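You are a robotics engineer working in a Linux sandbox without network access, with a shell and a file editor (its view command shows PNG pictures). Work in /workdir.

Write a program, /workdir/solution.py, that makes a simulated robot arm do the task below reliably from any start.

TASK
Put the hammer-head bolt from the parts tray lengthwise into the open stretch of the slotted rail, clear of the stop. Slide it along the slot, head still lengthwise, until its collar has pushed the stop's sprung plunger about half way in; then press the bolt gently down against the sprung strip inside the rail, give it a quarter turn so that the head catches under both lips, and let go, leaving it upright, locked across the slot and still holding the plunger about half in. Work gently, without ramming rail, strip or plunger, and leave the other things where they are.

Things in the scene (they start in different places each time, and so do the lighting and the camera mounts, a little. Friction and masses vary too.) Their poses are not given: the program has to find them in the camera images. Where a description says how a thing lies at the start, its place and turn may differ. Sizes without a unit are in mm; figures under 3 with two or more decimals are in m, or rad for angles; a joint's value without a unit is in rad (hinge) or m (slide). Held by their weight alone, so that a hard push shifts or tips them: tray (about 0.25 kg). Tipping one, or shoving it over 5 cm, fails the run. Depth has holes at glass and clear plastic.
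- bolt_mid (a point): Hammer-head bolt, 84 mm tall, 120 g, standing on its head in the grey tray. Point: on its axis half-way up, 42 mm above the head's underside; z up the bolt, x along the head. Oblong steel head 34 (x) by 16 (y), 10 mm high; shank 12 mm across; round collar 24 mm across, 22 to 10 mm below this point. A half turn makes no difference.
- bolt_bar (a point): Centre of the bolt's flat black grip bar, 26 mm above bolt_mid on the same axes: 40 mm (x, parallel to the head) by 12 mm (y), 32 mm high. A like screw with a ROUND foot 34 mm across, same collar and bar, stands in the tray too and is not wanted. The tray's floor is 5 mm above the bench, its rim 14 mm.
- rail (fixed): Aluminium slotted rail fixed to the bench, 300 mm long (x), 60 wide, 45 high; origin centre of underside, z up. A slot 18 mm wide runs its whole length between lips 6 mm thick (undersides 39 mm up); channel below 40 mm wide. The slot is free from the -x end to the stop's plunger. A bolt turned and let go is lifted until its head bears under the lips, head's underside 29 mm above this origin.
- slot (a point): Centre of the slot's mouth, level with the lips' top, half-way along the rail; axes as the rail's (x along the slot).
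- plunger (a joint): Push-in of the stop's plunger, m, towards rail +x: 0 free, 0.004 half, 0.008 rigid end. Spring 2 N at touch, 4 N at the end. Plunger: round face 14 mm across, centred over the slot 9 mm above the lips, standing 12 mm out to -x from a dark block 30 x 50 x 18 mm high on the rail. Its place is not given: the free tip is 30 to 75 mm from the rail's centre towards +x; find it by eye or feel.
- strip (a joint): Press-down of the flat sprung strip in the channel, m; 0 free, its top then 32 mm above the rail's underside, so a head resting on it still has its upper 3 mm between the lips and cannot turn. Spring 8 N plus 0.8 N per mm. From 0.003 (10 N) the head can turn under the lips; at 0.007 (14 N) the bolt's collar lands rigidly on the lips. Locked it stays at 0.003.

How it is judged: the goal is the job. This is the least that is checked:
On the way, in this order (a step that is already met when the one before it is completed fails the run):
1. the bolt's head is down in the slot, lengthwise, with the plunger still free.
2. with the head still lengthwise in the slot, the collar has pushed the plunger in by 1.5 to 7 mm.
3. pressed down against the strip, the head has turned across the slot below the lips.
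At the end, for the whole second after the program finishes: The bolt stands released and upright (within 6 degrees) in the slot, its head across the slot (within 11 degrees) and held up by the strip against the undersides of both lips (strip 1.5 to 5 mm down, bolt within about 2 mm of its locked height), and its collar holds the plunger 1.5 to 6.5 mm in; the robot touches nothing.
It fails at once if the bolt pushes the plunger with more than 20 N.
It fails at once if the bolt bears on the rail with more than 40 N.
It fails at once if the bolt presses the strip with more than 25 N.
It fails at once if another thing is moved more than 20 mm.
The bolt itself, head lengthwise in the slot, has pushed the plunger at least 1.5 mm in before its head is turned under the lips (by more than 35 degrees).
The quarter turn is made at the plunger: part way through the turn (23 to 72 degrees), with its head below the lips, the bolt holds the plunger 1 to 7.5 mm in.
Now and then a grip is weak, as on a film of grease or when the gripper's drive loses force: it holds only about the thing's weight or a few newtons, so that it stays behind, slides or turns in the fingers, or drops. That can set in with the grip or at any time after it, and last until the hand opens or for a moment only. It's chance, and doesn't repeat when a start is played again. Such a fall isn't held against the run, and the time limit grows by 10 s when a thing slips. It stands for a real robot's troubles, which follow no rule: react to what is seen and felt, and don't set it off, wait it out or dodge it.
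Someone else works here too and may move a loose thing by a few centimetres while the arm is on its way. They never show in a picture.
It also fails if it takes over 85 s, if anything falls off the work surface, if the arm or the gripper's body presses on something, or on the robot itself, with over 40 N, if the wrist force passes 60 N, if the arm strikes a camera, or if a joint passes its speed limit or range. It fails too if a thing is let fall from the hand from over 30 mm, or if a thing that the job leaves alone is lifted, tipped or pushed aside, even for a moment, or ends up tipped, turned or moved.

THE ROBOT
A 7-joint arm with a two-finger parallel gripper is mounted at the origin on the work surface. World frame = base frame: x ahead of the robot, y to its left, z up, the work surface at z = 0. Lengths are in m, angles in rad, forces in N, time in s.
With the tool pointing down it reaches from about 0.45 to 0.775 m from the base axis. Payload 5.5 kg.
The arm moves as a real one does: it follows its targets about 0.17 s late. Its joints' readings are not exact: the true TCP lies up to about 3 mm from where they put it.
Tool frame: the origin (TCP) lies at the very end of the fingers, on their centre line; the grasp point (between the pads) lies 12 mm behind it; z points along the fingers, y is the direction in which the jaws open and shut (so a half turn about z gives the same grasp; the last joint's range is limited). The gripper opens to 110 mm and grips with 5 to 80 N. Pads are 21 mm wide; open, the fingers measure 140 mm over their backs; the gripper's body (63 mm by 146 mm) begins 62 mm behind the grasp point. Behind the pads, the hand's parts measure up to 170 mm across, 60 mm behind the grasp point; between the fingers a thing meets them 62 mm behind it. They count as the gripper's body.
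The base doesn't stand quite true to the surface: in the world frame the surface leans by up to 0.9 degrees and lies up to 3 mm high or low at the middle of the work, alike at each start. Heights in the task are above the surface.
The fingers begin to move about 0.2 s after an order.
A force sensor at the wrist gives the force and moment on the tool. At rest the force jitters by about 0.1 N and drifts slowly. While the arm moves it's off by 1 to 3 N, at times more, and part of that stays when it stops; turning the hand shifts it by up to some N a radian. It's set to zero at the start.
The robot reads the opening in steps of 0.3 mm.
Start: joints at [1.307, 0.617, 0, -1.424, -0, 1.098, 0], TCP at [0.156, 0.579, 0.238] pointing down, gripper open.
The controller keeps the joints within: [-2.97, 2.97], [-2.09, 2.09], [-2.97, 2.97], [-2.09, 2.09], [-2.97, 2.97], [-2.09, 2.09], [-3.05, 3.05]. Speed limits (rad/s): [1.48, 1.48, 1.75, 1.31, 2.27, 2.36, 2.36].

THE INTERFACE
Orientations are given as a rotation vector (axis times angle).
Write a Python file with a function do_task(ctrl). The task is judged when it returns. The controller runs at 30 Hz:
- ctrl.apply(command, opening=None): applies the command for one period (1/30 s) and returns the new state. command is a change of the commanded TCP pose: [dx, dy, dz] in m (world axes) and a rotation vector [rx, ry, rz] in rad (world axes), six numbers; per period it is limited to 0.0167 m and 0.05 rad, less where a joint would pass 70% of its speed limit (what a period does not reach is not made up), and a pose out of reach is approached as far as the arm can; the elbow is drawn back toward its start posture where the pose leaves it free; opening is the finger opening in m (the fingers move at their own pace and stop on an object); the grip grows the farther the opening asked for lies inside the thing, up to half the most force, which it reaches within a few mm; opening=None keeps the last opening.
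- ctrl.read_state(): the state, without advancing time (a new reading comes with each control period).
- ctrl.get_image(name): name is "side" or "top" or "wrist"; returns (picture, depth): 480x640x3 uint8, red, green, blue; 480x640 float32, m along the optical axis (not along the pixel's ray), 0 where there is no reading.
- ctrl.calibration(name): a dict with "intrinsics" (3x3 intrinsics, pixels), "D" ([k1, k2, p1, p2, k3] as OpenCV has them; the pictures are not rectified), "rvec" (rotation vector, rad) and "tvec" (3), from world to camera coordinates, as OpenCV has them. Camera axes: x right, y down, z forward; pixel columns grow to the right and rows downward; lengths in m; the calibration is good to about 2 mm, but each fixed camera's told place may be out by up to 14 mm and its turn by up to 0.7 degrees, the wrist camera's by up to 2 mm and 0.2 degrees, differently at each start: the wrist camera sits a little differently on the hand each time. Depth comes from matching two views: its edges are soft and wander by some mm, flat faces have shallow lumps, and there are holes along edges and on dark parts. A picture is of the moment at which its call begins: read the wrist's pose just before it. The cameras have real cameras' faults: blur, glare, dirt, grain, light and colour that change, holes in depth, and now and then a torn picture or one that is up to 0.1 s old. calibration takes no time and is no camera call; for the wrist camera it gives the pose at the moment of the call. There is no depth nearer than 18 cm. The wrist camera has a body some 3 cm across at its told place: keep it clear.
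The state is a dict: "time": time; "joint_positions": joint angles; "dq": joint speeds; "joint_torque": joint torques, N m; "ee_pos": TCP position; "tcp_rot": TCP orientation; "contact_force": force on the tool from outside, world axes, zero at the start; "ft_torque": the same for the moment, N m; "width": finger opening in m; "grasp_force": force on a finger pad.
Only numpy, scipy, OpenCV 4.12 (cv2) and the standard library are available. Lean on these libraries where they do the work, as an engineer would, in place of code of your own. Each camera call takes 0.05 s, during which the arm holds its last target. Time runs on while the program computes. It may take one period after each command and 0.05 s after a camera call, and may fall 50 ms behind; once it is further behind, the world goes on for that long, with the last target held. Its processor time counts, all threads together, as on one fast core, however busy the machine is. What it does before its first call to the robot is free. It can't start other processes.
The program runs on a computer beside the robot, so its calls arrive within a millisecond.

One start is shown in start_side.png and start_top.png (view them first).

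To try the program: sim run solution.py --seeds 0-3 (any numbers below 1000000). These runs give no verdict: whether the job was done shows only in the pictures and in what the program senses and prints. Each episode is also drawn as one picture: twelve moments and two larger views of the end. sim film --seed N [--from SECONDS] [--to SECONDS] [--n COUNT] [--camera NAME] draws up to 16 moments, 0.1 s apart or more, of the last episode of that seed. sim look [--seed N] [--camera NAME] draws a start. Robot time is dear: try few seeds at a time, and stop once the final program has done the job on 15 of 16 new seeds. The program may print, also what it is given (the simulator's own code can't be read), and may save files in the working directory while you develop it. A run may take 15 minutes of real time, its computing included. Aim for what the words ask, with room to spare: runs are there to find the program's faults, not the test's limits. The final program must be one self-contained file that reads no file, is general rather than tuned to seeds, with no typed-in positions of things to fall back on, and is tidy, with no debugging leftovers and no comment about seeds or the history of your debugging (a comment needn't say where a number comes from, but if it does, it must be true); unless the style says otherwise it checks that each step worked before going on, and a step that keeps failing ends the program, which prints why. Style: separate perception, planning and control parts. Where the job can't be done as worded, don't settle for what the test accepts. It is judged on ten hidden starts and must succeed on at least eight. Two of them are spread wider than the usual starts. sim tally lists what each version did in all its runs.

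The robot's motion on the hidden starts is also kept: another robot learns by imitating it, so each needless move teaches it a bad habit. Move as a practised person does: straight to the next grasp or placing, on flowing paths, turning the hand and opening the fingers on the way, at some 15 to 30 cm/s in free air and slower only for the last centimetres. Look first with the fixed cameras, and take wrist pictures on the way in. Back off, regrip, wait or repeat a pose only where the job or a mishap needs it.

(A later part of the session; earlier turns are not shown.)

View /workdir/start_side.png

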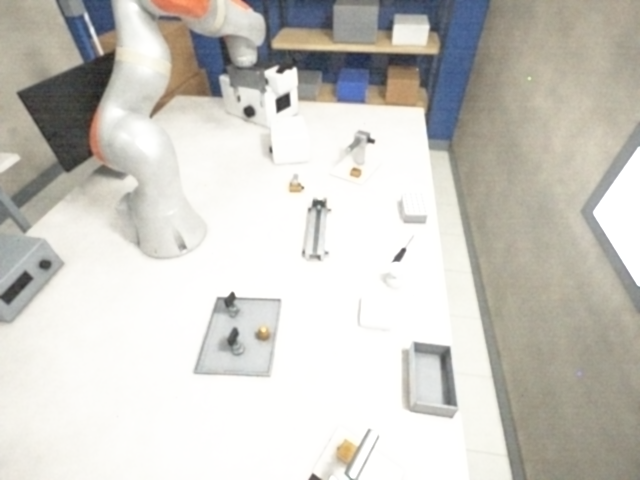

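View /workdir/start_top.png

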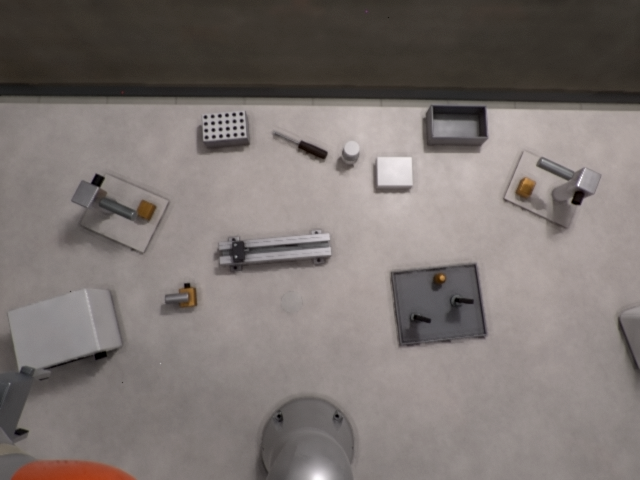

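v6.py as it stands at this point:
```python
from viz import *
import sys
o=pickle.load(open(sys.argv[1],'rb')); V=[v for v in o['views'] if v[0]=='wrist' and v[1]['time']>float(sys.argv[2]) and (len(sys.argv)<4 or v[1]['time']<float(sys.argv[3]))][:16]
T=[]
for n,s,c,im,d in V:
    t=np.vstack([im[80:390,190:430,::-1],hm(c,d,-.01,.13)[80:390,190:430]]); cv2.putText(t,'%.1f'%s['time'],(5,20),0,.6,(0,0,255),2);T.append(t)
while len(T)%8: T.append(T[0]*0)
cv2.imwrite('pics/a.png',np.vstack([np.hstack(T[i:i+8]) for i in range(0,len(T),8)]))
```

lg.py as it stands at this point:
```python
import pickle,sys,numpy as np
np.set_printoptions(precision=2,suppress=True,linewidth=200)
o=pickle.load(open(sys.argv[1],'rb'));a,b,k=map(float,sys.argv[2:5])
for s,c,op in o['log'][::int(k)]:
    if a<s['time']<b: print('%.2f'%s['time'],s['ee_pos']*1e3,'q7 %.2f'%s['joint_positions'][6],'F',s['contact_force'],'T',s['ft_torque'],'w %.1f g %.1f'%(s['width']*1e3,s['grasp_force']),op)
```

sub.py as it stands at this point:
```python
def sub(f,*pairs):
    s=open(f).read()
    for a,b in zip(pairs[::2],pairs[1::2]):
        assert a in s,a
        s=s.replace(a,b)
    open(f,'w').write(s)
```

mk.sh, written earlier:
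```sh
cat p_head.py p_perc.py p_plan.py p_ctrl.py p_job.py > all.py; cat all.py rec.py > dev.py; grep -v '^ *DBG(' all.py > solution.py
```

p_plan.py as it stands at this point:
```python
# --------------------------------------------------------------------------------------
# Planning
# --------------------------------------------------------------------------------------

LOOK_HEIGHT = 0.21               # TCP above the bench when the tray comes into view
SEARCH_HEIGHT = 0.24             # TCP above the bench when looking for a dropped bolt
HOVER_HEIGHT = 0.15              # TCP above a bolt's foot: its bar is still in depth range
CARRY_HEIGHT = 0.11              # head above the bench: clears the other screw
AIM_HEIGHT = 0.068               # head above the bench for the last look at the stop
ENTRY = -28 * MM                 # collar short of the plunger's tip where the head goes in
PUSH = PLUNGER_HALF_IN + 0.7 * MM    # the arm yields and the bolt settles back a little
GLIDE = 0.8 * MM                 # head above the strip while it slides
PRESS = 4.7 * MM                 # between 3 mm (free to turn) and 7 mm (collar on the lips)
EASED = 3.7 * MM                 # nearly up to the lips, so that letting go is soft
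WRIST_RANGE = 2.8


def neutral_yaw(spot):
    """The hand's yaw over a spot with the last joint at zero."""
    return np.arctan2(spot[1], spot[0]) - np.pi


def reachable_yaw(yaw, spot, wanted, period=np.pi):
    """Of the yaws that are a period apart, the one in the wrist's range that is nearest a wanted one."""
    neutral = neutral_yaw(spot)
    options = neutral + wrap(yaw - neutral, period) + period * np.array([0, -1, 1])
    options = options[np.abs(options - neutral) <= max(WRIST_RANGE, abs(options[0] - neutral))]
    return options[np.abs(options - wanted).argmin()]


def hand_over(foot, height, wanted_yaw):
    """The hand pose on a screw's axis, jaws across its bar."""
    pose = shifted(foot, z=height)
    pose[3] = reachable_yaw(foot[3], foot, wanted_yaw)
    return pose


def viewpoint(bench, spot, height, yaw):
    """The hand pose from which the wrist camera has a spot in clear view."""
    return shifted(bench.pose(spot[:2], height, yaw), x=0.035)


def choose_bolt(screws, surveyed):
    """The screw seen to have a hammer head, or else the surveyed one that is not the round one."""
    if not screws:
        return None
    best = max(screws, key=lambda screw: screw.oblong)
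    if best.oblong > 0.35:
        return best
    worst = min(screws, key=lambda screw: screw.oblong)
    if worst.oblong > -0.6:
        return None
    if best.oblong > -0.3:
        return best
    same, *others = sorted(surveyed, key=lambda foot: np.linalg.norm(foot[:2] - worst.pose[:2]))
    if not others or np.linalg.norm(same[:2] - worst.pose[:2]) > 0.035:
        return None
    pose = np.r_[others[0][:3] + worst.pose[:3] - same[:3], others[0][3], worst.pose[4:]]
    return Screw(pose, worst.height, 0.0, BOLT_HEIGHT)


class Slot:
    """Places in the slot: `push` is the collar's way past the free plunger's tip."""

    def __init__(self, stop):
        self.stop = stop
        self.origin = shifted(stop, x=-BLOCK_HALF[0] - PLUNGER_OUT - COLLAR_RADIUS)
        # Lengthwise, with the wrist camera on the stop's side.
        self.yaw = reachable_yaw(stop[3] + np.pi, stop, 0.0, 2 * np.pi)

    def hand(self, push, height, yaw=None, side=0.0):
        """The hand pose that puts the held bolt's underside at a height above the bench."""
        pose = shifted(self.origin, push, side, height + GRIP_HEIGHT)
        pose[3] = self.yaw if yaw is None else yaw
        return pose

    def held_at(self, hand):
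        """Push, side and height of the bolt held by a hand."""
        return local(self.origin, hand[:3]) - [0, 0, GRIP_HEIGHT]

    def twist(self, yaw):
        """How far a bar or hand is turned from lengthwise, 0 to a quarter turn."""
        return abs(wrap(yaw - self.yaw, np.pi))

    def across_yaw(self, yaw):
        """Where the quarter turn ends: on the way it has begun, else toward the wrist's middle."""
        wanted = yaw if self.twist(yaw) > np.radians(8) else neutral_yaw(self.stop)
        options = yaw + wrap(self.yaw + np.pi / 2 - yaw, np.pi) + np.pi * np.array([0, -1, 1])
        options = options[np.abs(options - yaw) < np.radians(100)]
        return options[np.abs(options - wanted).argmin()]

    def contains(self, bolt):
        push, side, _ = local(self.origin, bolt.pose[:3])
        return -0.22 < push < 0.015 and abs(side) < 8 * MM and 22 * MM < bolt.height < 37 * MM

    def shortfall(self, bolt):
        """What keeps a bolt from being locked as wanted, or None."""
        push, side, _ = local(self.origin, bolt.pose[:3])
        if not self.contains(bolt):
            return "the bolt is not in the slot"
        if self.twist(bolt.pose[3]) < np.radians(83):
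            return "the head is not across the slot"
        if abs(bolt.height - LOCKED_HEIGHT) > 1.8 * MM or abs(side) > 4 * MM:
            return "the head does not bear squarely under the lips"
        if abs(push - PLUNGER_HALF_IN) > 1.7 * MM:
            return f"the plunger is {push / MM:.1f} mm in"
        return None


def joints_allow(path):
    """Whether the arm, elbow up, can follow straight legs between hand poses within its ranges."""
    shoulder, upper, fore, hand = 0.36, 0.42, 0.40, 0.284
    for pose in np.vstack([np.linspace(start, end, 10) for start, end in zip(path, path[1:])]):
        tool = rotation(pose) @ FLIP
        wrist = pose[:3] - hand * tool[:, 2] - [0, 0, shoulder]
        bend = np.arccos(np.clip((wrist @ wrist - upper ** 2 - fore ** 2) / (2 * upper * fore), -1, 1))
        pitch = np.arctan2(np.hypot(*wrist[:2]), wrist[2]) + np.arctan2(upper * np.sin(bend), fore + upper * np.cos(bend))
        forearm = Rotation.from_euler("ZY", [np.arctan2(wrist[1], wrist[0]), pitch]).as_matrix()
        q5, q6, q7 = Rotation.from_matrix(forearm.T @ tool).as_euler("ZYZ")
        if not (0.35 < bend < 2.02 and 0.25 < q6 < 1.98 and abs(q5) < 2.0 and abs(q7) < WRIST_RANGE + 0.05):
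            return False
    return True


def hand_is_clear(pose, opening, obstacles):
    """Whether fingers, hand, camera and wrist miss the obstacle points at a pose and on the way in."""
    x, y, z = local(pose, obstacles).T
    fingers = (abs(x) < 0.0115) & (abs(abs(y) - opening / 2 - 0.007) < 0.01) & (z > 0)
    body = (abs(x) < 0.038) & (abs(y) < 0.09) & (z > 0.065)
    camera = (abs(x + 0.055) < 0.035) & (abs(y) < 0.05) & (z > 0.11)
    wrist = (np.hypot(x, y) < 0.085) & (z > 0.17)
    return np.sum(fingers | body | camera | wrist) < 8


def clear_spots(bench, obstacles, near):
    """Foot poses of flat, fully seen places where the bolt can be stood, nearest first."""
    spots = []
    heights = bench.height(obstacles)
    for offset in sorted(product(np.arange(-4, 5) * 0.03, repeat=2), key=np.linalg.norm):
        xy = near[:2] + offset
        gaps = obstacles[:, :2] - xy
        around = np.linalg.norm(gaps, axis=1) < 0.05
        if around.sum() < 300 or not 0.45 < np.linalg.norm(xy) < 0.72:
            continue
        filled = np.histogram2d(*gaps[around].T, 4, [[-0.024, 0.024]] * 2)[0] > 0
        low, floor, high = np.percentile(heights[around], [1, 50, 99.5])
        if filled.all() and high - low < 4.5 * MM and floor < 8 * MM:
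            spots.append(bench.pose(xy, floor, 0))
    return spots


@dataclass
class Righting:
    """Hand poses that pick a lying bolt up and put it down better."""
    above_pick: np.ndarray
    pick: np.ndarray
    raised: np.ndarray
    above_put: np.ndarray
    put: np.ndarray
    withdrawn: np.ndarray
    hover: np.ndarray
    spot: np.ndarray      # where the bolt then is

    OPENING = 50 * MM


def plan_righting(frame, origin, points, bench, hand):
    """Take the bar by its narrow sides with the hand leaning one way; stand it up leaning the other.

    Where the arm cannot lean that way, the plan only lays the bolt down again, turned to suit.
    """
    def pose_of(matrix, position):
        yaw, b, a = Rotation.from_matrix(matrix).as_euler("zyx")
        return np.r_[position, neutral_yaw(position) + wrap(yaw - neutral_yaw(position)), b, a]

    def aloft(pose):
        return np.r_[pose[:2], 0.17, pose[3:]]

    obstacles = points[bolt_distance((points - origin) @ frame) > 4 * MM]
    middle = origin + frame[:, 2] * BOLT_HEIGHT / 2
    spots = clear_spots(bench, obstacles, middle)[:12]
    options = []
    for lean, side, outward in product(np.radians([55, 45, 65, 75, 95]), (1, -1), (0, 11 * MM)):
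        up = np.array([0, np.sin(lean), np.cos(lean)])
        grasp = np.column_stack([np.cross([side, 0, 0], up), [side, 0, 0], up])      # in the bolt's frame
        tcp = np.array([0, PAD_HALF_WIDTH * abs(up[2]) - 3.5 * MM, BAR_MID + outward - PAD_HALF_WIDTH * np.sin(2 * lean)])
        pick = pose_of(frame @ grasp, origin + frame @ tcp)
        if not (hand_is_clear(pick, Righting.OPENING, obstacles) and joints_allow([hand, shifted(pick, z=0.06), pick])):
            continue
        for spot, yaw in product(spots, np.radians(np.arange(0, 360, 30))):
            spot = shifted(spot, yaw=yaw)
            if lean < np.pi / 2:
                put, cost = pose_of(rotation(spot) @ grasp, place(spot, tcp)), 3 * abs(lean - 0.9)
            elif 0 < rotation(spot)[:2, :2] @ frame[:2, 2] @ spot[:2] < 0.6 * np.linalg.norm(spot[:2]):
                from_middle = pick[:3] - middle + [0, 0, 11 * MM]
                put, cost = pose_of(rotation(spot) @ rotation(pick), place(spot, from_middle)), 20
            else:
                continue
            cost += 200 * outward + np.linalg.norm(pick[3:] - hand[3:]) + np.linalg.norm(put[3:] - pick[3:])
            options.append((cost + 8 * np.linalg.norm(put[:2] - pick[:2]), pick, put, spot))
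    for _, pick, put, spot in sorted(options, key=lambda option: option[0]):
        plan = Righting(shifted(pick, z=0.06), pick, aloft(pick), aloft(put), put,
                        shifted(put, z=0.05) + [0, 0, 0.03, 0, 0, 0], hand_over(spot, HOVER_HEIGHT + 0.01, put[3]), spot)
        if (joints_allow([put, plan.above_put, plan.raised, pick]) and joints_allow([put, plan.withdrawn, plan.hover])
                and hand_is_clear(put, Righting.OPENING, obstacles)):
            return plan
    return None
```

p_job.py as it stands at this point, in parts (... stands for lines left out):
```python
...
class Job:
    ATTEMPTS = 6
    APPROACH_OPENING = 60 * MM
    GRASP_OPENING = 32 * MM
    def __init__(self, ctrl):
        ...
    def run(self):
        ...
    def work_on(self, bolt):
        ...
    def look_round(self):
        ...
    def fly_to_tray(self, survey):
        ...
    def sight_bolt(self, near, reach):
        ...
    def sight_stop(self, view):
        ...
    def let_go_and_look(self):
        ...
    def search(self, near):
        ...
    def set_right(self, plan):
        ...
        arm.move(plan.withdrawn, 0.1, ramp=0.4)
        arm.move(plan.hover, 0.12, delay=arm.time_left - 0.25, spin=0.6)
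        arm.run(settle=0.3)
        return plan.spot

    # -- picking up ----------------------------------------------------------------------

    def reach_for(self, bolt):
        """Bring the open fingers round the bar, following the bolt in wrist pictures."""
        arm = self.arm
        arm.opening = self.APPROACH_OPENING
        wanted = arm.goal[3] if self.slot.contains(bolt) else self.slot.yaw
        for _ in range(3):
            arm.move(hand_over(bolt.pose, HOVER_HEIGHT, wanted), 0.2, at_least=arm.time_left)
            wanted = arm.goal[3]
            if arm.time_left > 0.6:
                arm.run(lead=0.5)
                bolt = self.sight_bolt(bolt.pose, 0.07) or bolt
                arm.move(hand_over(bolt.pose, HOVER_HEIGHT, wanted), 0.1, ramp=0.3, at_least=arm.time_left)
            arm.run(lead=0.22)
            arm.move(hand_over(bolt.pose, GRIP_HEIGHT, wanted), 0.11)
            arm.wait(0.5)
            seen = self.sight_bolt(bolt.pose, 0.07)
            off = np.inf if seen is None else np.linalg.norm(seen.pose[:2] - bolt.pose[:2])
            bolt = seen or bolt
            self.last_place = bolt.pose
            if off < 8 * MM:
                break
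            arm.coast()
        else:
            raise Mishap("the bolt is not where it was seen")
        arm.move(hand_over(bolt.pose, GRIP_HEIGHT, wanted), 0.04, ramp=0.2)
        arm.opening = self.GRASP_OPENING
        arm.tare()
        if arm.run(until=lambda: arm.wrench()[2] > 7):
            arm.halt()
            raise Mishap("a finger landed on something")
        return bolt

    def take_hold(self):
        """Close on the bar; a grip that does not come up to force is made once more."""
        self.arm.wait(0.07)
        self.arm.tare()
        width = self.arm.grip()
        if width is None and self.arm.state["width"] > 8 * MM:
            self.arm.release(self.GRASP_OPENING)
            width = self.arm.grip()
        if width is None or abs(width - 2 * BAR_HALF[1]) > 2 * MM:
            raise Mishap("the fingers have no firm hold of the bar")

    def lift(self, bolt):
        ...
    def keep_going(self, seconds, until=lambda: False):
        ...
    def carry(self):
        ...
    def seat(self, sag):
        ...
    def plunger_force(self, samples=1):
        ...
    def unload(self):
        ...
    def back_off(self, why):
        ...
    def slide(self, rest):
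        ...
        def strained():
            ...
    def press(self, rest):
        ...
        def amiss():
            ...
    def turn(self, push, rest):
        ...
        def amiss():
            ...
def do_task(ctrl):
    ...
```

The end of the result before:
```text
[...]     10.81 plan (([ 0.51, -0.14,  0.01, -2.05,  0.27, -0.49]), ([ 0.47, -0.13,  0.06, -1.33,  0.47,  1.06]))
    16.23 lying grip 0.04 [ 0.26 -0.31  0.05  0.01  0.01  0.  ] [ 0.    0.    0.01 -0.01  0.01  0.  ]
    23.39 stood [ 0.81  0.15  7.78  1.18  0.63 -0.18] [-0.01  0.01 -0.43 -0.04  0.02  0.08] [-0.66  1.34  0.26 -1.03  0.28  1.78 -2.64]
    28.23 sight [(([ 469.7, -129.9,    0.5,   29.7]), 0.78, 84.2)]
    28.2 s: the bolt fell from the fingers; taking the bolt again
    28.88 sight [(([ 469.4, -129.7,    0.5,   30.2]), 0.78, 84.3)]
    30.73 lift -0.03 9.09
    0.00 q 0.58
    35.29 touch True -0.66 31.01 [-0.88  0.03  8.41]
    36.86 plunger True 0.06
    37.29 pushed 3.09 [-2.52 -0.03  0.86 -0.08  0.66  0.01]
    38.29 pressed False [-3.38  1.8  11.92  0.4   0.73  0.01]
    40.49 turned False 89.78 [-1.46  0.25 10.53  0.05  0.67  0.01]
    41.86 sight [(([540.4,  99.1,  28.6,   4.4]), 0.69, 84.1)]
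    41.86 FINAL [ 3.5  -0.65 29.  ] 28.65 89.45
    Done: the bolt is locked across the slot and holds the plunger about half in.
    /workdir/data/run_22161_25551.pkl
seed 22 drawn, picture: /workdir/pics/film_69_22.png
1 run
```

```bash
cd /workdir; python3 v6.py data/run_22131_22890.pkl 3 18; python3 lg.py data/run_22131_22890.pkl 3.4 10.2 4; python3 lg.py data/run_22131_22890.pkl 19 21.6 5
```

View /workdir/pics/a.png

```text
3.47 [459.13 -88.98 218.12] q7 -1.18 F [ 0.23 -1.02  0.18] T [-0.02 -0.03 -0.01] w 110.5 g 0.0 None
3.65 [ 443.56 -125.94  217.02] q7 -1.25 F [-0.01  1.08  0.29] T [ 0.04 -0.03 -0.01] w 110.5 g 0.0 0.06
3.78 [ 431.48 -150.59  215.92] q7 -1.30 F [0.01 0.2  0.08] T [ 0.02 -0.02 -0.  ] w 105.6 g 0.0 0.06
3.92 [ 418.46 -177.35  213.26] q7 -1.39 F [ 0.16 -0.31 -1.24] T [-0.03  0.   -0.01] w 66.3 g 0.0 0.06
4.05 [ 408.69 -201.18  208.23] q7 -1.53 F [-1.39 -1.13 -0.17] T [-0.06  0.06 -0.01] w 60.4 g 0.0 0.06
4.18 [ 404.64 -219.45  201.41] q7 -1.69 F [-1.15 -2.22 -0.23] T [-0.06  0.05 -0.01] w 60.0 g 0.0 0.06
4.32 [ 406.12 -231.46  194.05] q7 -1.85 F [-0.54 -1.62  0.3 ] T [-0.05  0.04 -0.01] w 60.0 g 0.0 0.06
4.45 [ 411.66 -238.64  186.65] q7 -2.01 F [-0.89 -1.   -0.69] T [-0.04  0.03  0.  ] w 60.0 g 0.0 0.06
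4.58 [ 418.96 -243.73  179.3 ] q7 -2.15 F [-0.19 -0.4   0.16] T [-0.01  0.02 -0.01] w 60.0 g 0.0 0.06
4.77 [ 428.83 -249.55  169.9 ] q7 -2.34 F [-0.09 -1.17  0.65] T [-0.01  0.01 -0.01] w 60.0 g 0.0 0.06
4.90 [ 434.73 -252.9   164.43] q7 -2.45 F [ 0.25 -0.79  0.13] T [-0.02  0.   -0.  ] w 60.0 g 0.0 0.06
5.03 [ 440.19 -256.01  159.33] q7 -2.55 F [ 1.05 -1.17 -0.54] T [-0.02 -0.02 -0.  ] w 60.0 g 0.0 0.06
5.17 [ 443.42 -257.83  155.97] q7 -2.60 F [ 0.36 -0.97  0.4 ] T [-0.03 -0.02 -0.01] w 60.0 g 0.0 0.06
5.30 [ 444.6  -258.53  152.24] q7 -2.63 F [-0.13 -1.12  0.47] T [-0.02  0.01 -0.  ] w 60.0 g 0.0 0.06
5.43 [ 444.94 -258.78  144.71] q7 -2.63 F [-0.04 -1.09  0.91] T [-0.02 -0.01 -0.01] w 60.0 g 0.0 0.06
5.62 [ 444.99 -258.96  130.15] q7 -2.63 F [-0.59 -1.03  1.27] T [-0.02  0.02  0.  ] w 60.0 g 0.0 0.032
5.75 [ 445.1  -259.16  118.18] q7 -2.60 F [-0.26 -1.14  0.4 ] T [-0.03  0.    0.01] w 55.1 g 0.0 0.032
5.88 [ 445.17 -259.26  104.13] q7 -2.51 F [-0.4  -0.65  0.55] T [-0.    0.02  0.01] w 33.8 g 0.0 0.032
6.02 [ 445.23 -259.4    89.64] q7 -2.39 F [ 0.54 -0.81  0.32] T [-0.01  0.01 -0.  ] w 32.1 g 0.0 0.032
6.15 [ 445.21 -259.58   76.39] q7 -2.26 F [-0.31 -0.02 -0.4 ] T [-0.    0.05  0.01] w 32.1 g 0.1 0.032
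6.28 [ 445.19 -259.76   67.03] q7 -2.12 F [-0.75 -0.08 -0.1 ] T [ 0.01 -0.    0.  ] w 32.1 g 0.1 0.032
6.42 [ 445.16 -259.93   62.56] q7 -1.99 F [-0.42  0.29  0.16] T [ 0.01 -0.02 -0.  ] w 32.1 g 0.1 0.032
6.55 [ 445.18 -260.05   61.32] q7 -1.86 F [ 0.09 -0.8   0.52] T [-0.02 -0.02  0.01] w 32.1 g 0.1 0.032
6.68 [ 445.21 -260.13   61.07] q7 -1.72 F [ 0.34 -0.82  0.3 ] T [-0.02 -0.01 -0.01] w 32.1 g 0.1 0.032
6.82 [ 445.23 -260.18   61.04] q7 -1.58 F [-0.31 -0.74  0.53] T [-0.01 -0.01 -0.  ] w 32.1 g 0.1 0.032
6.95 [ 445.25 -260.23   61.05] q7 -1.44 F [0.33 0.5  0.64] T [-0.01 -0.01  0.01] w 32.1 g 0.1 0.032
7.08 [ 445.27 -260.27   61.06] q7 -1.30 F [0.41 0.01 0.43] T [-0.    0.   -0.01] w 32.1 g 0.1 0.032
7.22 [ 445.29 -260.31   61.08] q7 -1.16 F [ 0.07 -0.41  0.22] T [-0.01  0.01  0.  ] w 32.1 g 0.1 0.032
7.35 [ 445.31 -260.35   61.09] q7 -1.02 F [0.42 0.36 0.15] T [-0.01 -0.01  0.  ] w 32.1 g 0.1 0.032
7.48 [ 445.33 -260.39   61.11] q7 -0.87 F [0.4  0.05 0.99] T [-0.01 -0.01  0.  ] w 32.1 g 0.1 0.032
7.62 [ 445.35 -260.44   61.13] q7 -0.72 F [0.64 0.14 0.47] T [ 0.   -0.01  0.  ] w 32.1 g 0.1 0.032
7.75 [ 445.36 -260.47   61.14] q7 -0.58 F [0.86 0.16 0.45] T [-0.   -0.01  0.01] w 32.1 g 0.1 0.032
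7.88 [ 445.38 -260.51   61.16] q7 -0.43 F [ 1.05 -0.25 -0.25] T [-0.01  0.    0.01] w 32.1 g 0.1 0.032
8.02 [ 445.42 -260.54   61.17] q7 -0.29 F [ 0.58  0.25 -0.44] T [ 0. -0. -0.] w 32.1 g 0.1 0.032
8.15 [ 445.44 -260.54   61.18] q7 -0.22 F [ 0.81 -0.11 -0.11] T [ 0.   -0.01  0.01] w 32.1 g 0.1 0.0
8.28 [ 445.43 -260.56   61.18] q7 -0.18 F [ 1.16 -0.4  -0.18] T [-0.01 -0.01  0.01] w 32.1 g 0.1 0.0
8.42 [ 445.41 -260.63   61.21] q7 -0.16 F [ 0.73 -0.76 -0.93] T [-0.16 -0.07  0.01] w 11.8 g 39.9 0.0
8.55 [ 445.4  -260.55   61.16] q7 -0.15 F [ 0.71 -0.24 -1.12] T [ 0.   -0.03 -0.  ] w 11.8 g 39.9 0.0
8.68 [ 445.38 -260.53   61.56] q7 -0.13 F [ 0.98 -0.21 -1.45] T [ 0.   -0.02  0.01] w 11.8 g 39.9 0.0
8.82 [ 445.36 -260.47   64.17] q7 -0.12 F [ 1.03 -0.28 -1.16] T [ 0.   -0.03  0.01] w 11.8 g 39.9 0.0
8.95 [ 445.36 -260.42   68.87] q7 -0.10 F [ 0.75  0.17 -1.03] T [ 0.01 -0.03  0.02] w 11.8 g 39.9 0.0
9.13 [ 445.33 -260.29   74.84] q7 -0.08 F [ 1.29 -0.33  0.34] T [-0.02 -0.06  0.01] w 11.8 g 39.9 0.0
9.27 [ 444.48 -259.47   71.5 ] q7 -0.07 F [ 0.71  0.23 -1.41] T [ 0.02 -0.02  0.  ] w 11.8 g 39.9 0.0
9.45 [ 444.29 -259.29   70.41] q7 -0.06 F [ 0.53 -0.29 -1.37] T [-0.   -0.02  0.  ] w 11.8 g 39.9 0.0
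9.58 [ 444.28 -259.26   70.3 ] q7 -0.05 F [ 0.74 -0.19 -1.17] T [ 0.   -0.03  0.01] w 11.8 g 39.9 0.0
9.72 [ 444.28 -259.26   70.27] q7 -0.04 F [ 0.6  -0.22 -1.35] T [-0.   -0.03  0.  ] w 11.8 g 39.9 0.0
9.85 [ 444.28 -259.26   70.27] q7 -0.03 F [ 0.69 -0.29 -1.29] T [-0.01 -0.03  0.01] w 11.8 g 39.9 0.032
9.98 [ 444.28 -259.27   70.28] q7 -0.02 F [ 0.58 -0.41 -0.09] T [-0.01 -0.01  0.01] w 16.7 g 0.0 0.032
10.12 [ 444.3  -259.27   70.31] q7 -0.01 F [ 0.64 -0.34 -0.44] T [-0.   -0.02  0.  ] w 31.2 g 0.0 0.032
19.02 [691.54 170.86  90.38] q7 -1.43 F [-1.68 -1.   -0.55] T [-0.08  0.41 -0.03] w 11.8 g 40.0 0.0
19.18 [691.55 170.84  88.21] q7 -1.43 F [-1.83 -0.96 -0.66] T [-0.08  0.43 -0.04] w 11.8 g 40.0 0.0
19.35 [691.61 170.84  86.2 ] q7 -1.44 F [-3.46 -1.12  7.26] T [-0.19  0.9  -0.05] w 11.8 g 40.0 0.0
19.52 [691.8  170.2   86.59] q7 -1.44 F [-4.58 -0.53  0.31] T [ 0.02  1.18 -0.07] w 11.8 g 40.0 0.0
19.68 [691.61 170.65  87.04] q7 -1.44 F [-1.91 -1.61 -1.22] T [-0.21  0.45 -0.04] w 11.8 g 40.0 0.0
19.85 [690.85 175.01  87.09] q7 -1.44 F [-1.57 -1.72 -1.05] T [-0.2   0.42 -0.04] w 11.8 g 40.0 0.0
20.02 [689.81 181.26  87.03] q7 -1.44 F [-1.94 -1.31 -1.15] T [-0.15  0.37 -0.04] w 11.8 g 40.0 0.0
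20.18 [688.75 187.71  86.95] q7 -1.43 F [-1.17 -0.86 -1.27] T [-0.11  0.29 -0.03] w 11.8 g 40.0 0.0
20.35 [687.94 192.61  86.89] q7 -1.43 F [-1.01 -0.87 -0.74] T [-0.08  0.25 -0.03] w 11.8 g 40.0 0.0
20.52 [687.54 195.02  86.87] q7 -1.43 F [-1.   -1.18 -0.85] T [-0.09  0.23 -0.02] w 11.8 g 40.0 0.0
20.68 [687.28 196.63  86.85] q7 -1.43 F [-0.74 -0.59 -0.81] T [-0.08  0.21 -0.02] w 11.8 g 40.0 0.0
20.85 [687.04 198.12  86.84] q7 -1.43 F [-1.01 -1.05 -0.72] T [-0.08  0.2  -0.03] w 11.8 g 40.0 0.0
21.02 [686.79 199.61  86.82] q7 -1.43 F [-1.11 -1.36 -1.1 ] T [-0.09  0.2  -0.01] w 11.8 g 40.0 0.0
21.18 [686.6  200.75  86.8 ] q7 -1.43 F [-0.75 -0.86 -1.04] T [-0.07  0.17 -0.02] w 11.8 g 40.0 0.0
21.35 [686.55 201.04  86.8 ] q7 -1.43 F [-1.02 -0.81 -1.08] T [-0.07  0.17 -0.02] w 11.8 g 40.0 0.0
21.52 [686.74 200.72  86.7 ] q7 -1.43 F [-1.49 -0.81 -1.08] T [-0.02  0.5  -0.04] w 11.8 g 40.0 0.0
```

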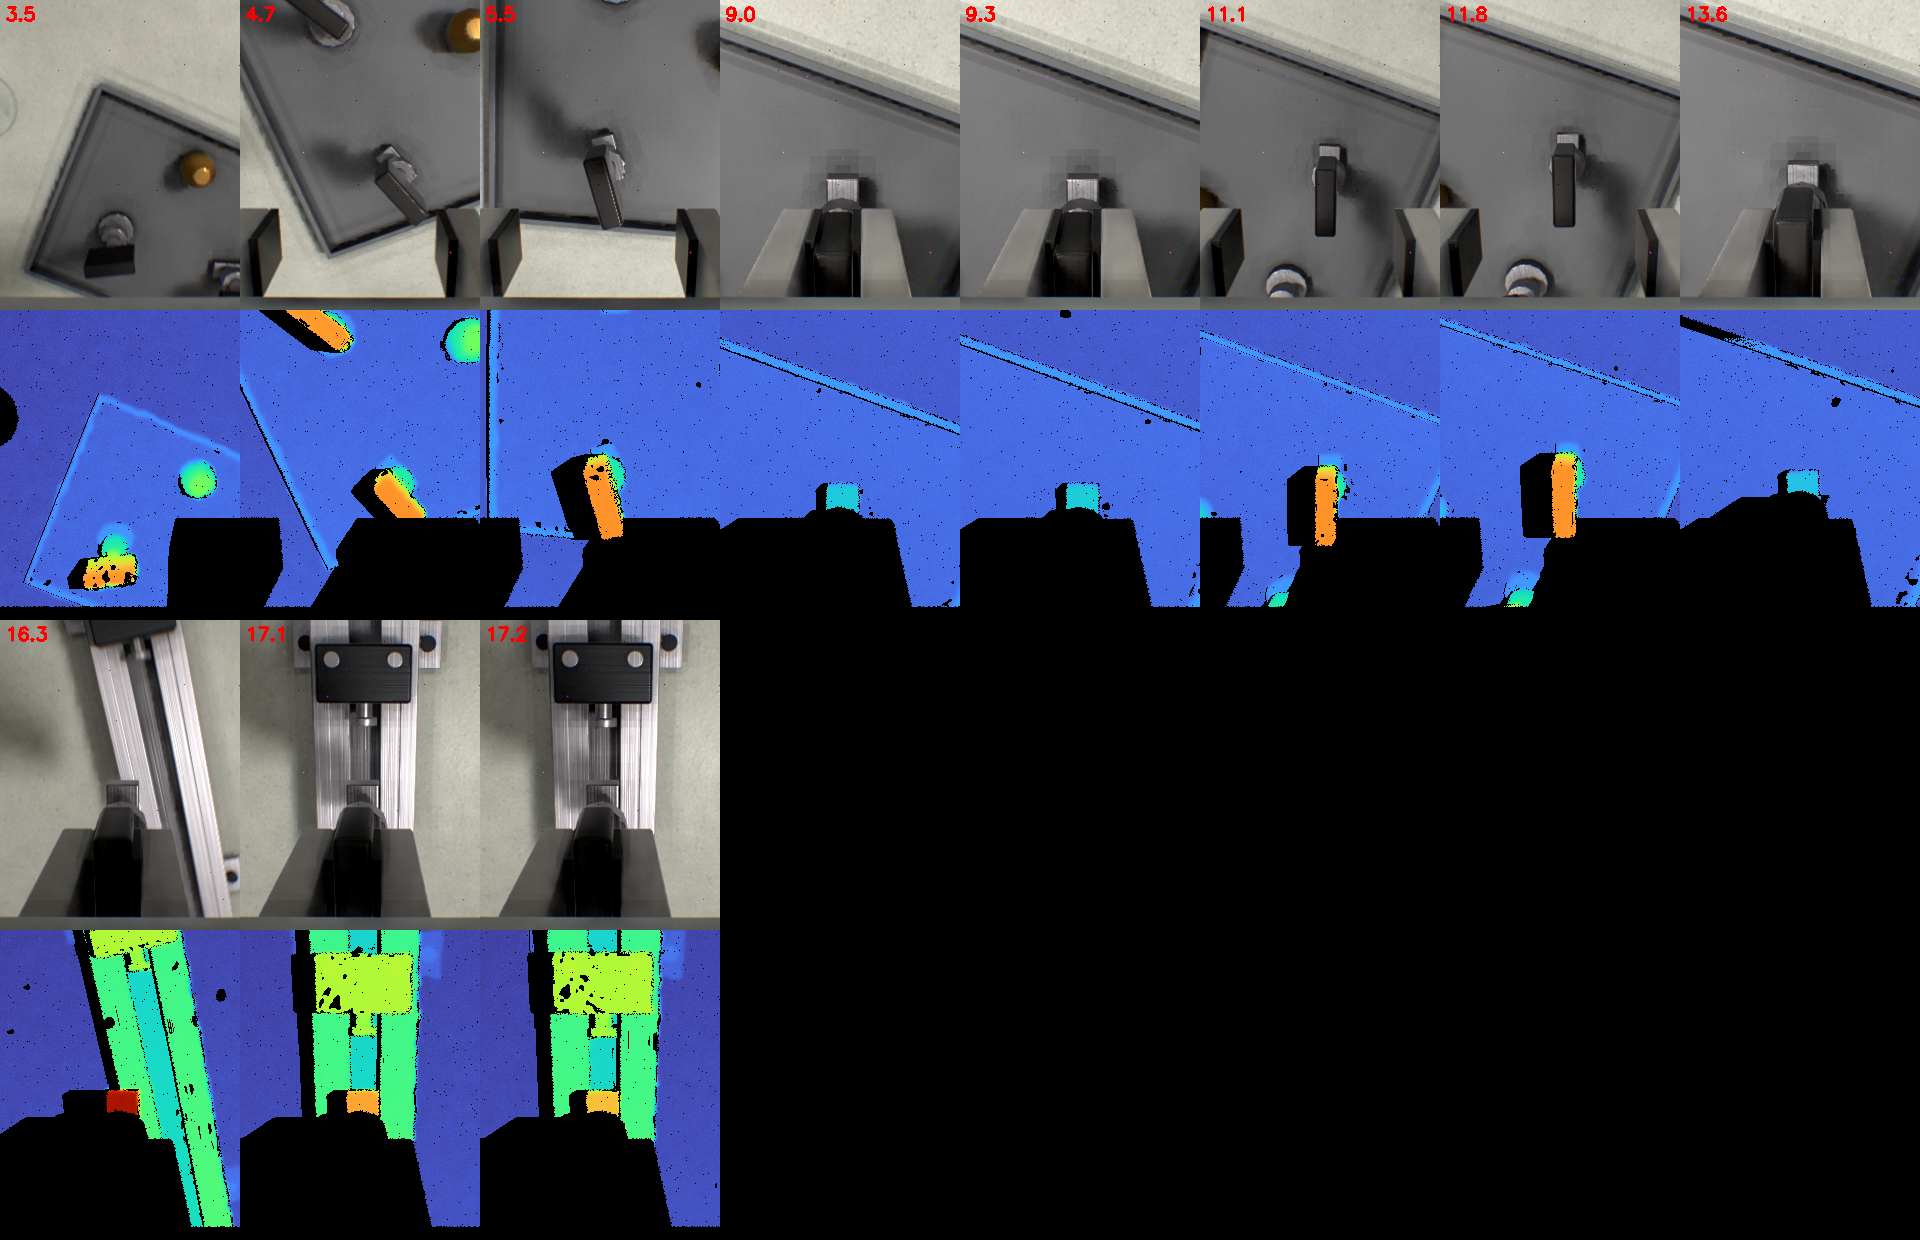

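```bash
cd /workdir; python3 - <<'E'
from sub import sub
sub('p_plan.py','WRIST_RANGE = 2.8','WRIST_RANGE = 2.95               # of the last joint\nWRIST_SPARE = 0.35               # kept in hand, when a grasp is first chosen, for corrections',
'def reachable_yaw(yaw, spot, wanted, period=np.pi):','def reachable_yaw(yaw, spot, wanted, period=np.pi, spare=WRIST_SPARE):','max(WRIST_RANGE, abs','max(WRIST_RANGE - spare, abs',
'def hand_over(foot, height, wanted_yaw):','def hand_over(foot, height, wanted_yaw, spare=WRIST_SPARE):','reachable_yaw(foot[3], foot, wanted_yaw)','reachable_yaw(foot[3], foot, wanted_yaw, spare=spare)',
'abs(q7) < WRIST_RANGE + 0.05','abs(q7) < WRIST_RANGE - 0.1')
j=open('p_job.py').read()
a=j.index('    def reach_for'); b=j.index('    def take_hold')
j=j[:a]+'''    def reach_for(self, bolt):
        """Bring the open fingers round the bar, following the bolt in wrist pictures."""
        arm = self.arm

        def over(screw, height):
            return hand_over(screw.pose, height, arm.goal[3], spare=0.0)

        hover = over(bolt, HOVER_HEIGHT) if self.slot.contains(bolt) else hand_over(bolt.pose, HOVER_HEIGHT, self.slot.yaw)
        for _ in range(3):
            arm.move(hover, 0.2, at_least=arm.time_left)
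            if arm.time_left > 0.6:
                arm.run(lead=0.5)
                bolt = self.sight_bolt(bolt.pose, 0.07) or bolt
                arm.move(over(bolt, HOVER_HEIGHT), 0.1, ramp=0.3, at_least=arm.time_left)
            arm.opening = self.APPROACH_OPENING
            arm.run(lead=0.22)
            arm.move(over(bolt, GRIP_HEIGHT), 0.11)
            arm.wait(0.5)
            seen = self.sight_bolt(bolt.pose, 0.07)
            bolt = seen or bolt
            self.last_place = bolt.pose
            grasp = over(bolt, GRIP_HEIGHT)
            if seen and np.linalg.norm((grasp - arm.goal)[:2]) < 8 * MM and abs(grasp[3] - arm.goal[3]) < 0.25:
                break
            arm.coast()
            hover = over(bolt, HOVER_HEIGHT)
        else:
            raise Mishap("the bolt is not where it was seen")
        arm.move(grasp, 0.04, ramp=0.2)
        arm.opening = self.GRASP_OPENING
        arm.trim()
        arm.tare()
        if arm.run(until=lambda: arm.wrench()[2] > 7):
            arm.halt()
            raise Mishap("a finger landed on something")
        return bolt

'''+j[b:]
open('p_job.py','w').write(j)
sub('p_job.py',"        sure = 0\n","        arm.trim()\n        sure = 0\n")
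sub('p_ctrl.py','    def move(','''    def trim(self):
        """For the next moment, in free air, make up even a little lost way."""
        self.follower.wary_until = self.state["time"] + 0.8

    def move(''')
E
sh mk.sh; cat all.py exp.py rec.py > dev2.py; sim run dev2.py --seeds 41 | grep -v -e drawn -e LOST; sim run dev.py --seeds 42-47 | grep -v drawn | tee out.txt
```

```text
seed 41: ran (21.47 s)
  peaks (forces smoothed over 0.04 s; joint_speed as a share of its limit): {'wrist_N': 10.9, 'joint_speed': 0.4}
  printed:
    3.33 tray 0.76 [(([ 447.4, -262.9,    6.4,  136.5]), 0.94, 83.8), (([ 386.5, -159.5,    5.4,  149.6]), -0.93, 83.7)]
    4.02 sight [(([ 446. , -262.7,    5.4,  137.7]), 0.04, 84.2)]
    4.93 sight [(([ 446.4, -263.4,    5.6,  139.5]), 0.95, 84.3)]
    5.15 sight [(([ 446. , -262.9,    5.5,  137.7]), 0.91, 84.1)]
    6.00 sight [(([ 445.8, -262.7,    5.5,  137. ]), 0.7, 84.3)]
    7.85 lift -0.02 9.15
    10.53 stop [-11.98  -9.75  -4.83] 99.52 63.0 [-75.65  14.24 107.74]
    11.28 stop [-0.59 -0.65  0.39] 99.66 63.17 [-28.04   0.15  81.04]
    11.47 stop [-0.04  0.03  0.61] 99.62 63.08 [-27.46   0.58  75.76]
    13.55 touch True -0.5 31.35 [-0.8   0.46  4.16]
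    15.12 plunger True 0.02
    15.55 pushed 3.03 [-2.74 -0.45  0.86 -0.01  0.65  0.  ]
    16.55 pressed False [-2.66  1.88 11.39  0.55  0.72  0.  ]
    18.75 turned False 89.79 [-2.85 -0.63  9.41  0.16  0.9   0.03]
    20.12 sight [(([686.1, 202.4,  28.2,   9.5]), 0.45, 83.8)]
    20.12 FINAL [ 3.68 -0.45 29.19] 28.54 89.91
    Done: the bolt is locked across the slot and holds the plunger about half in.
    /workdir/data/run_22224_26890.pkl
1 run
seed 42: ran (32.95 s)
  peaks (forces smoothed over 0.04 s; joint_speed as a share of its limit): {'wrist_N': 11.14, 'joint_speed': 0.39}
  printed:
    3.83 tray 0.9 [(([ 576. , -170.8,    3.5,   69.6]), 0.86, 84.7)]
    4.52 sight [(([ 574.5, -169.6,    5.5,   69.2]), 0.74, 84.0)]
    5.33 sight [(([ 576.1, -168.6,    5.5,   69. ]), 0.71, 84.0)]
    7.18 lift 0.18 9.07
    9.23 stop [7.8  7.19 0.65] 95.7 63.02 [-80.13  10.37 111.63]
    9.98 stop [ 0.08 -0.66 -3.51] 95.98 63.07 [-28.23  -0.11  81.3 ]
    10.17 stop [-0.14 -0.09  3.85] 96.0 62.91 [-28.12   0.76  77.27]
    10.35 stop [-0.04  0.04 -0.27] 95.93 63.05 [-27.82   0.55  67.91]
    12.60 touch True 0.08 29.54 [-0.28 -0.06  4.  ]
    14.60 plunger False 2.38
    17.10 sight [(([674.2, 188.5,  31. ,  95.7]), -0.76, 84.0)]
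    17.10 FINAL [-10.39   0.13  31.91] 31.63 0.19
    17.1 s: the plunger is not felt where the collar should meet it; taking the bolt again
    17.65 sight [(([673.5, 186.7,  31. ,  93.8]), -0.54, 84.0)]
    20.73 plunger False 2.42
    23.23 sight [(([674.3, 189.1,  31.1,  96.6]), -0.81, 84.0)]
    23.23 FINAL [-9.79 -0.07 32.  ] 31.71 0.69
    23.2 s: the plunger is not felt where the collar should meet it; taking the bolt again
    23.78 sight [(([674.4, 189.2,  31. ,  95.9]), -0.77, 84.0)]
    26.50 plunger True 0.73
    27.03 pushed 3.1 [-2.93  0.11  0.61 -0.02  0.67  0.  ]
    28.03 pressed False [-3.65  1.8  11.32  0.43  0.8  -0.01]
    30.23 turned False 89.78 [-4.39  0.1   9.88  0.    0.8   0.06]
    31.60 sight [(([673.1, 203.9,  27.9,   6.9]), 0.54, 83.8)]
    31.60 FINAL [ 5.   -0.42 28.94] 28.62 89.06
    Done: the bolt is locked across the slot and holds the plunger about half in.
    /workdir/data/run_22272_27928.pkl
seed 43: ran (19.9 s)
  peaks (forces smoothed over 0.04 s; joint_speed as a share of its limit): {'wrist_N': 11.1, 'joint_speed': 0.4}
  printed:
    3.73 tray 0.7 [(([ 371.2, -231.5,    6.4,   63.2]), 0.77, 83.6)]
    4.38 sight [(([ 370.4, -230.5,    5.3,   63.1]), 0.82, 84.2)]
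    5.20 sight [(([ 370.3, -231.1,    5.2,   62.8]), 0.77, 84.2)]
    7.05 lift -0.14 9.1
    0.00 q 0.67
    8.97 stop [-7.41 -3.37 -3.46] 100.22 62.99 [-73.43  41.8  107.08]
    9.72 stop [-0.28  0.46  0.08] 99.82 63.19 [-28.1    0.06  80.86]
    9.90 stop [ 0.09 -0.03  0.62] 99.85 62.96 [-27.83  -0.62  73.87]
    11.98 touch True -0.6 31.04 [-1.62  0.26  7.95]
    13.55 plunger True 0.07
    13.98 pushed 3.03 [-2.46 -0.15  0.12 -0.01  0.65 -0.01]
    14.98 pressed False [-2.81  2.29 11.37  0.52  0.61  0.  ]
    17.18 turned False 89.78 [-4.72 -0.99  9.76  0.06  0.73 -0.05]
    18.55 sight [(([598.6,  19. ,  29.4,   8.9]), -0.14, 83.9)]
    18.55 FINAL [ 3.33 -0.6  28.78] 28.7 89.01
    Done: the bolt is locked across the slot and holds the plunger about half in.
    /workdir/data/run_22252_27930.pkl
seed 44: ran (21.3 s)
  peaks (forces smoothed over 0.04 s; joint_speed as a share of its limit): {'wrist_N': 11.2, 'joint_speed': 0.48}
  printed:
    4.10 tray 0.6 [(([ 594.1, -203.9,    6.6,  141.2]), -0.94, 84.0)]
    5.15 sight [(([ 568.1, -297. ,    7.1,  100.8]), 0.88, 84.0)]
    6.00 sight [(([ 568.1, -296.7,    2. ,  101.5]), 0.68, 83.9)]
    7.85 lift -4.91 9.04
    0.00 q 0.71
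    10.23 stop [-0.86  8.59  9.17] 103.56 62.91 [-78.74 -13.49 117.95]
    10.98 stop [ 1.02 -1.5   0.02] 103.86 63.02 [-28.29  -0.15  84.89]
    11.17 stop [-0.    0.19  0.06] 103.69 63.01 [-29.     1.57  76.1 ]
    13.35 touch True -4.73 26.72 [-0.81 -0.42  7.92]
    14.92 plunger True 0.04
    15.35 pushed 2.98 [-2.57 -0.23  0.52 -0.04  0.64  0.  ]
    16.35 pressed False [-3.53  1.55 11.66  0.46  0.73  0.01]
    18.55 turned False 89.78 [-4.74 -0.7  10.05  0.2   0.8   0.04]
    19.95 sight [(([490.1, 171. ,  27.7,  12.9]), 0.1, 83.9)]
    19.95 FINAL [ 3.64 -0.23 29.03] 28.72 89.22
    Done: the bolt is locked across the slot and holds the plunger about half in.
    /workdir/data/run_22254_27931.pkl
seed 45: ran (24.63 s)
  peaks (forces smoothed over 0.04 s; joint_speed as a share of its limit): {'wrist_N': 10.94, 'joint_speed': 0.44}
  printed:
    3.63 tray 0.84 [(([ 475.1, -293.3,    6.6,  117.6]), -0.93, 84.1)]
    4.28 sight [(([ 473.9, -293.5,    6.4,  118.3]), -0.95, 83.8), (([ 429.4, -232.1,    5.6,   18.3]), 0.76, 84.1)]
    5.13 sight [(([ 428.9, -232.1,    5.6,   17.7]), 0.82, 84.1)]
    6.98 lift 8.56 9.12
    9.05 sight [(([ 429.3, -232.9,    5.7,   17.5]), 0.63, 84.1)]
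    9.05 FINAL [-276.84  286.52   -0.07] 3.84 82.23
    9.1 s: the bolt stayed behind in the fingers; taking the bolt again
    9.60 sight [(([ 429.1, -232.7,    5.6,   17.2]), 0.82, 84.1)]
    11.45 lift -0.06 9.09
    13.63 stop [ 6.35  9.56 -2.76] 99.21 63.06 [-72.07  30.13 107.54]
    14.38 stop [ 1.31 -1.3   0.39] 99.12 63.01 [-28.21  -0.09  79.43]
    14.57 stop [0.03 0.   0.04] 99.2 62.99 [-29.28   1.14  72.42]
    16.65 touch True -0.14 31.38 [-0.76  0.19  7.79]
    18.25 plunger True 0.31
    18.72 pushed 3.07 [-2.15 -0.13  0.16 -0.01  0.66  0.01]
    19.72 pressed False [-2.46  1.65 11.27  0.41  0.67  0.01]
    21.92 turned False 89.78 [-4.92  0.49 10.13  0.13  0.88  0.01]
    23.28 sight [(([655.6,  98.7,  28.8,  10.2]), 0.32, 84.0)]
    23.28 FINAL [ 3.96 -0.82 28.87] 28.68 88.99
    Done: the bolt is locked across the slot and holds the plunger about half in.
    /workdir/data/run_22263_27932.pkl
seed 46: ran (20.37 s)
  peaks (forces smoothed over 0.04 s; joint_speed as a share of its limit): {'wrist_N': 11.19, 'joint_speed': 0.4}
  printed:
    3.47 tray 1.04 [(([ 470.6, -223.5,    4.5,  155. ]), -0.94, 84.0)]
    4.08 sight [(([ 471. , -332.9,    6. ,  122.8]), 0.94, 84.4)]
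    4.90 sight [(([ 469.7, -332.1,    6. ,  122.9]), 0.78, 84.3)]
    6.75 lift 0.05 9.08
    0.00 q 0.72
    9.43 stop [ 1.03  6.3  12.67] 94.57 63.28 [-85.04   9.88 124.44]
    10.18 stop [0.05 0.03 0.97] 93.95 62.98 [-28.26  -0.1   89.39]
    10.37 stop [-0.    0.01 -0.02] 93.8 63.05 [-28.13  -0.25  78.13]
    12.45 touch True -0.84 30.84 [-0.75  0.07  7.58]
    14.02 plunger True 0.06
    14.45 pushed 2.98 [-2.77 -0.47  0.23 -0.03  0.64  0.01]
    15.45 pressed False [-3.22  2.15 11.17  0.48  0.73 -0.  ]
    17.65 turned False 89.78 [-1.95 -0.81  9.59 -0.11  0.63  0.02]
    19.02 sight [(([647.8,  98.9,  28.9,   4.2]), 0.56, 84.0)]
    19.02 FINAL [ 4.3  -1.47 29.  ] 28.63 89.56
    Done: the bolt is locked across the slot and holds the plunger about half in.
    /workdir/data/run_22277_30107.pkl
seed 47: ran (20.17 s, 0.07 s of it while the program computed)
  peaks (forces smoothed over 0.04 s; joint_speed as a share of its limit): {'wrist_N': 11.28, 'joint_speed': 0.48}
  printed:
    3.57 tray 0.92 [(([ 432.1, -244.4,    7.3,  130.1]), -0.88, 83.4)]
    4.08 sight [(([ 399.9, -335.6,    5.9,  169.9]), 0.93, 84.1)]
    4.93 sight [(([ 399. , -334.9,    5.8,  168.3]), 0.65, 84.4)]
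    6.78 lift -0.05 9.08
    9.30 stop [-14.27   8.38  -7.96] 79.27 63.13 [-83.24 -19.83 105.27]
    10.05 stop [ 0.61 -0.48  0.92] 79.01 63.12 [-28.04  -0.23  80.75]
    10.23 stop [-0.02 -0.02  0.42] 79.04 63.09 [-28.61   0.31  73.15]
    12.32 touch True -0.82 30.86 [-0.85  0.48  7.89]
    13.85 plunger True -0.26
    14.25 pushed 3.06 [-3.13 -0.45  0.24 -0.09  0.66  0.01]
    15.25 pressed False [-3.86  1.58 11.25  0.42  0.89 -0.01]
    17.45 turned False 89.78 [-2.52  1.3   9.94  0.2   0.87  0.03]
    18.82 sight [(([519. , 143.3,  28.2, 168.3]), 0.33, 83.8)]
    18.82 FINAL [ 3.05 -0.62 29.18] 28.55 89.29
    Done: the bolt is locked across the slot and holds the plunger about half in.
    /workdir/data/run_22279_30296.pkl
6 run
```

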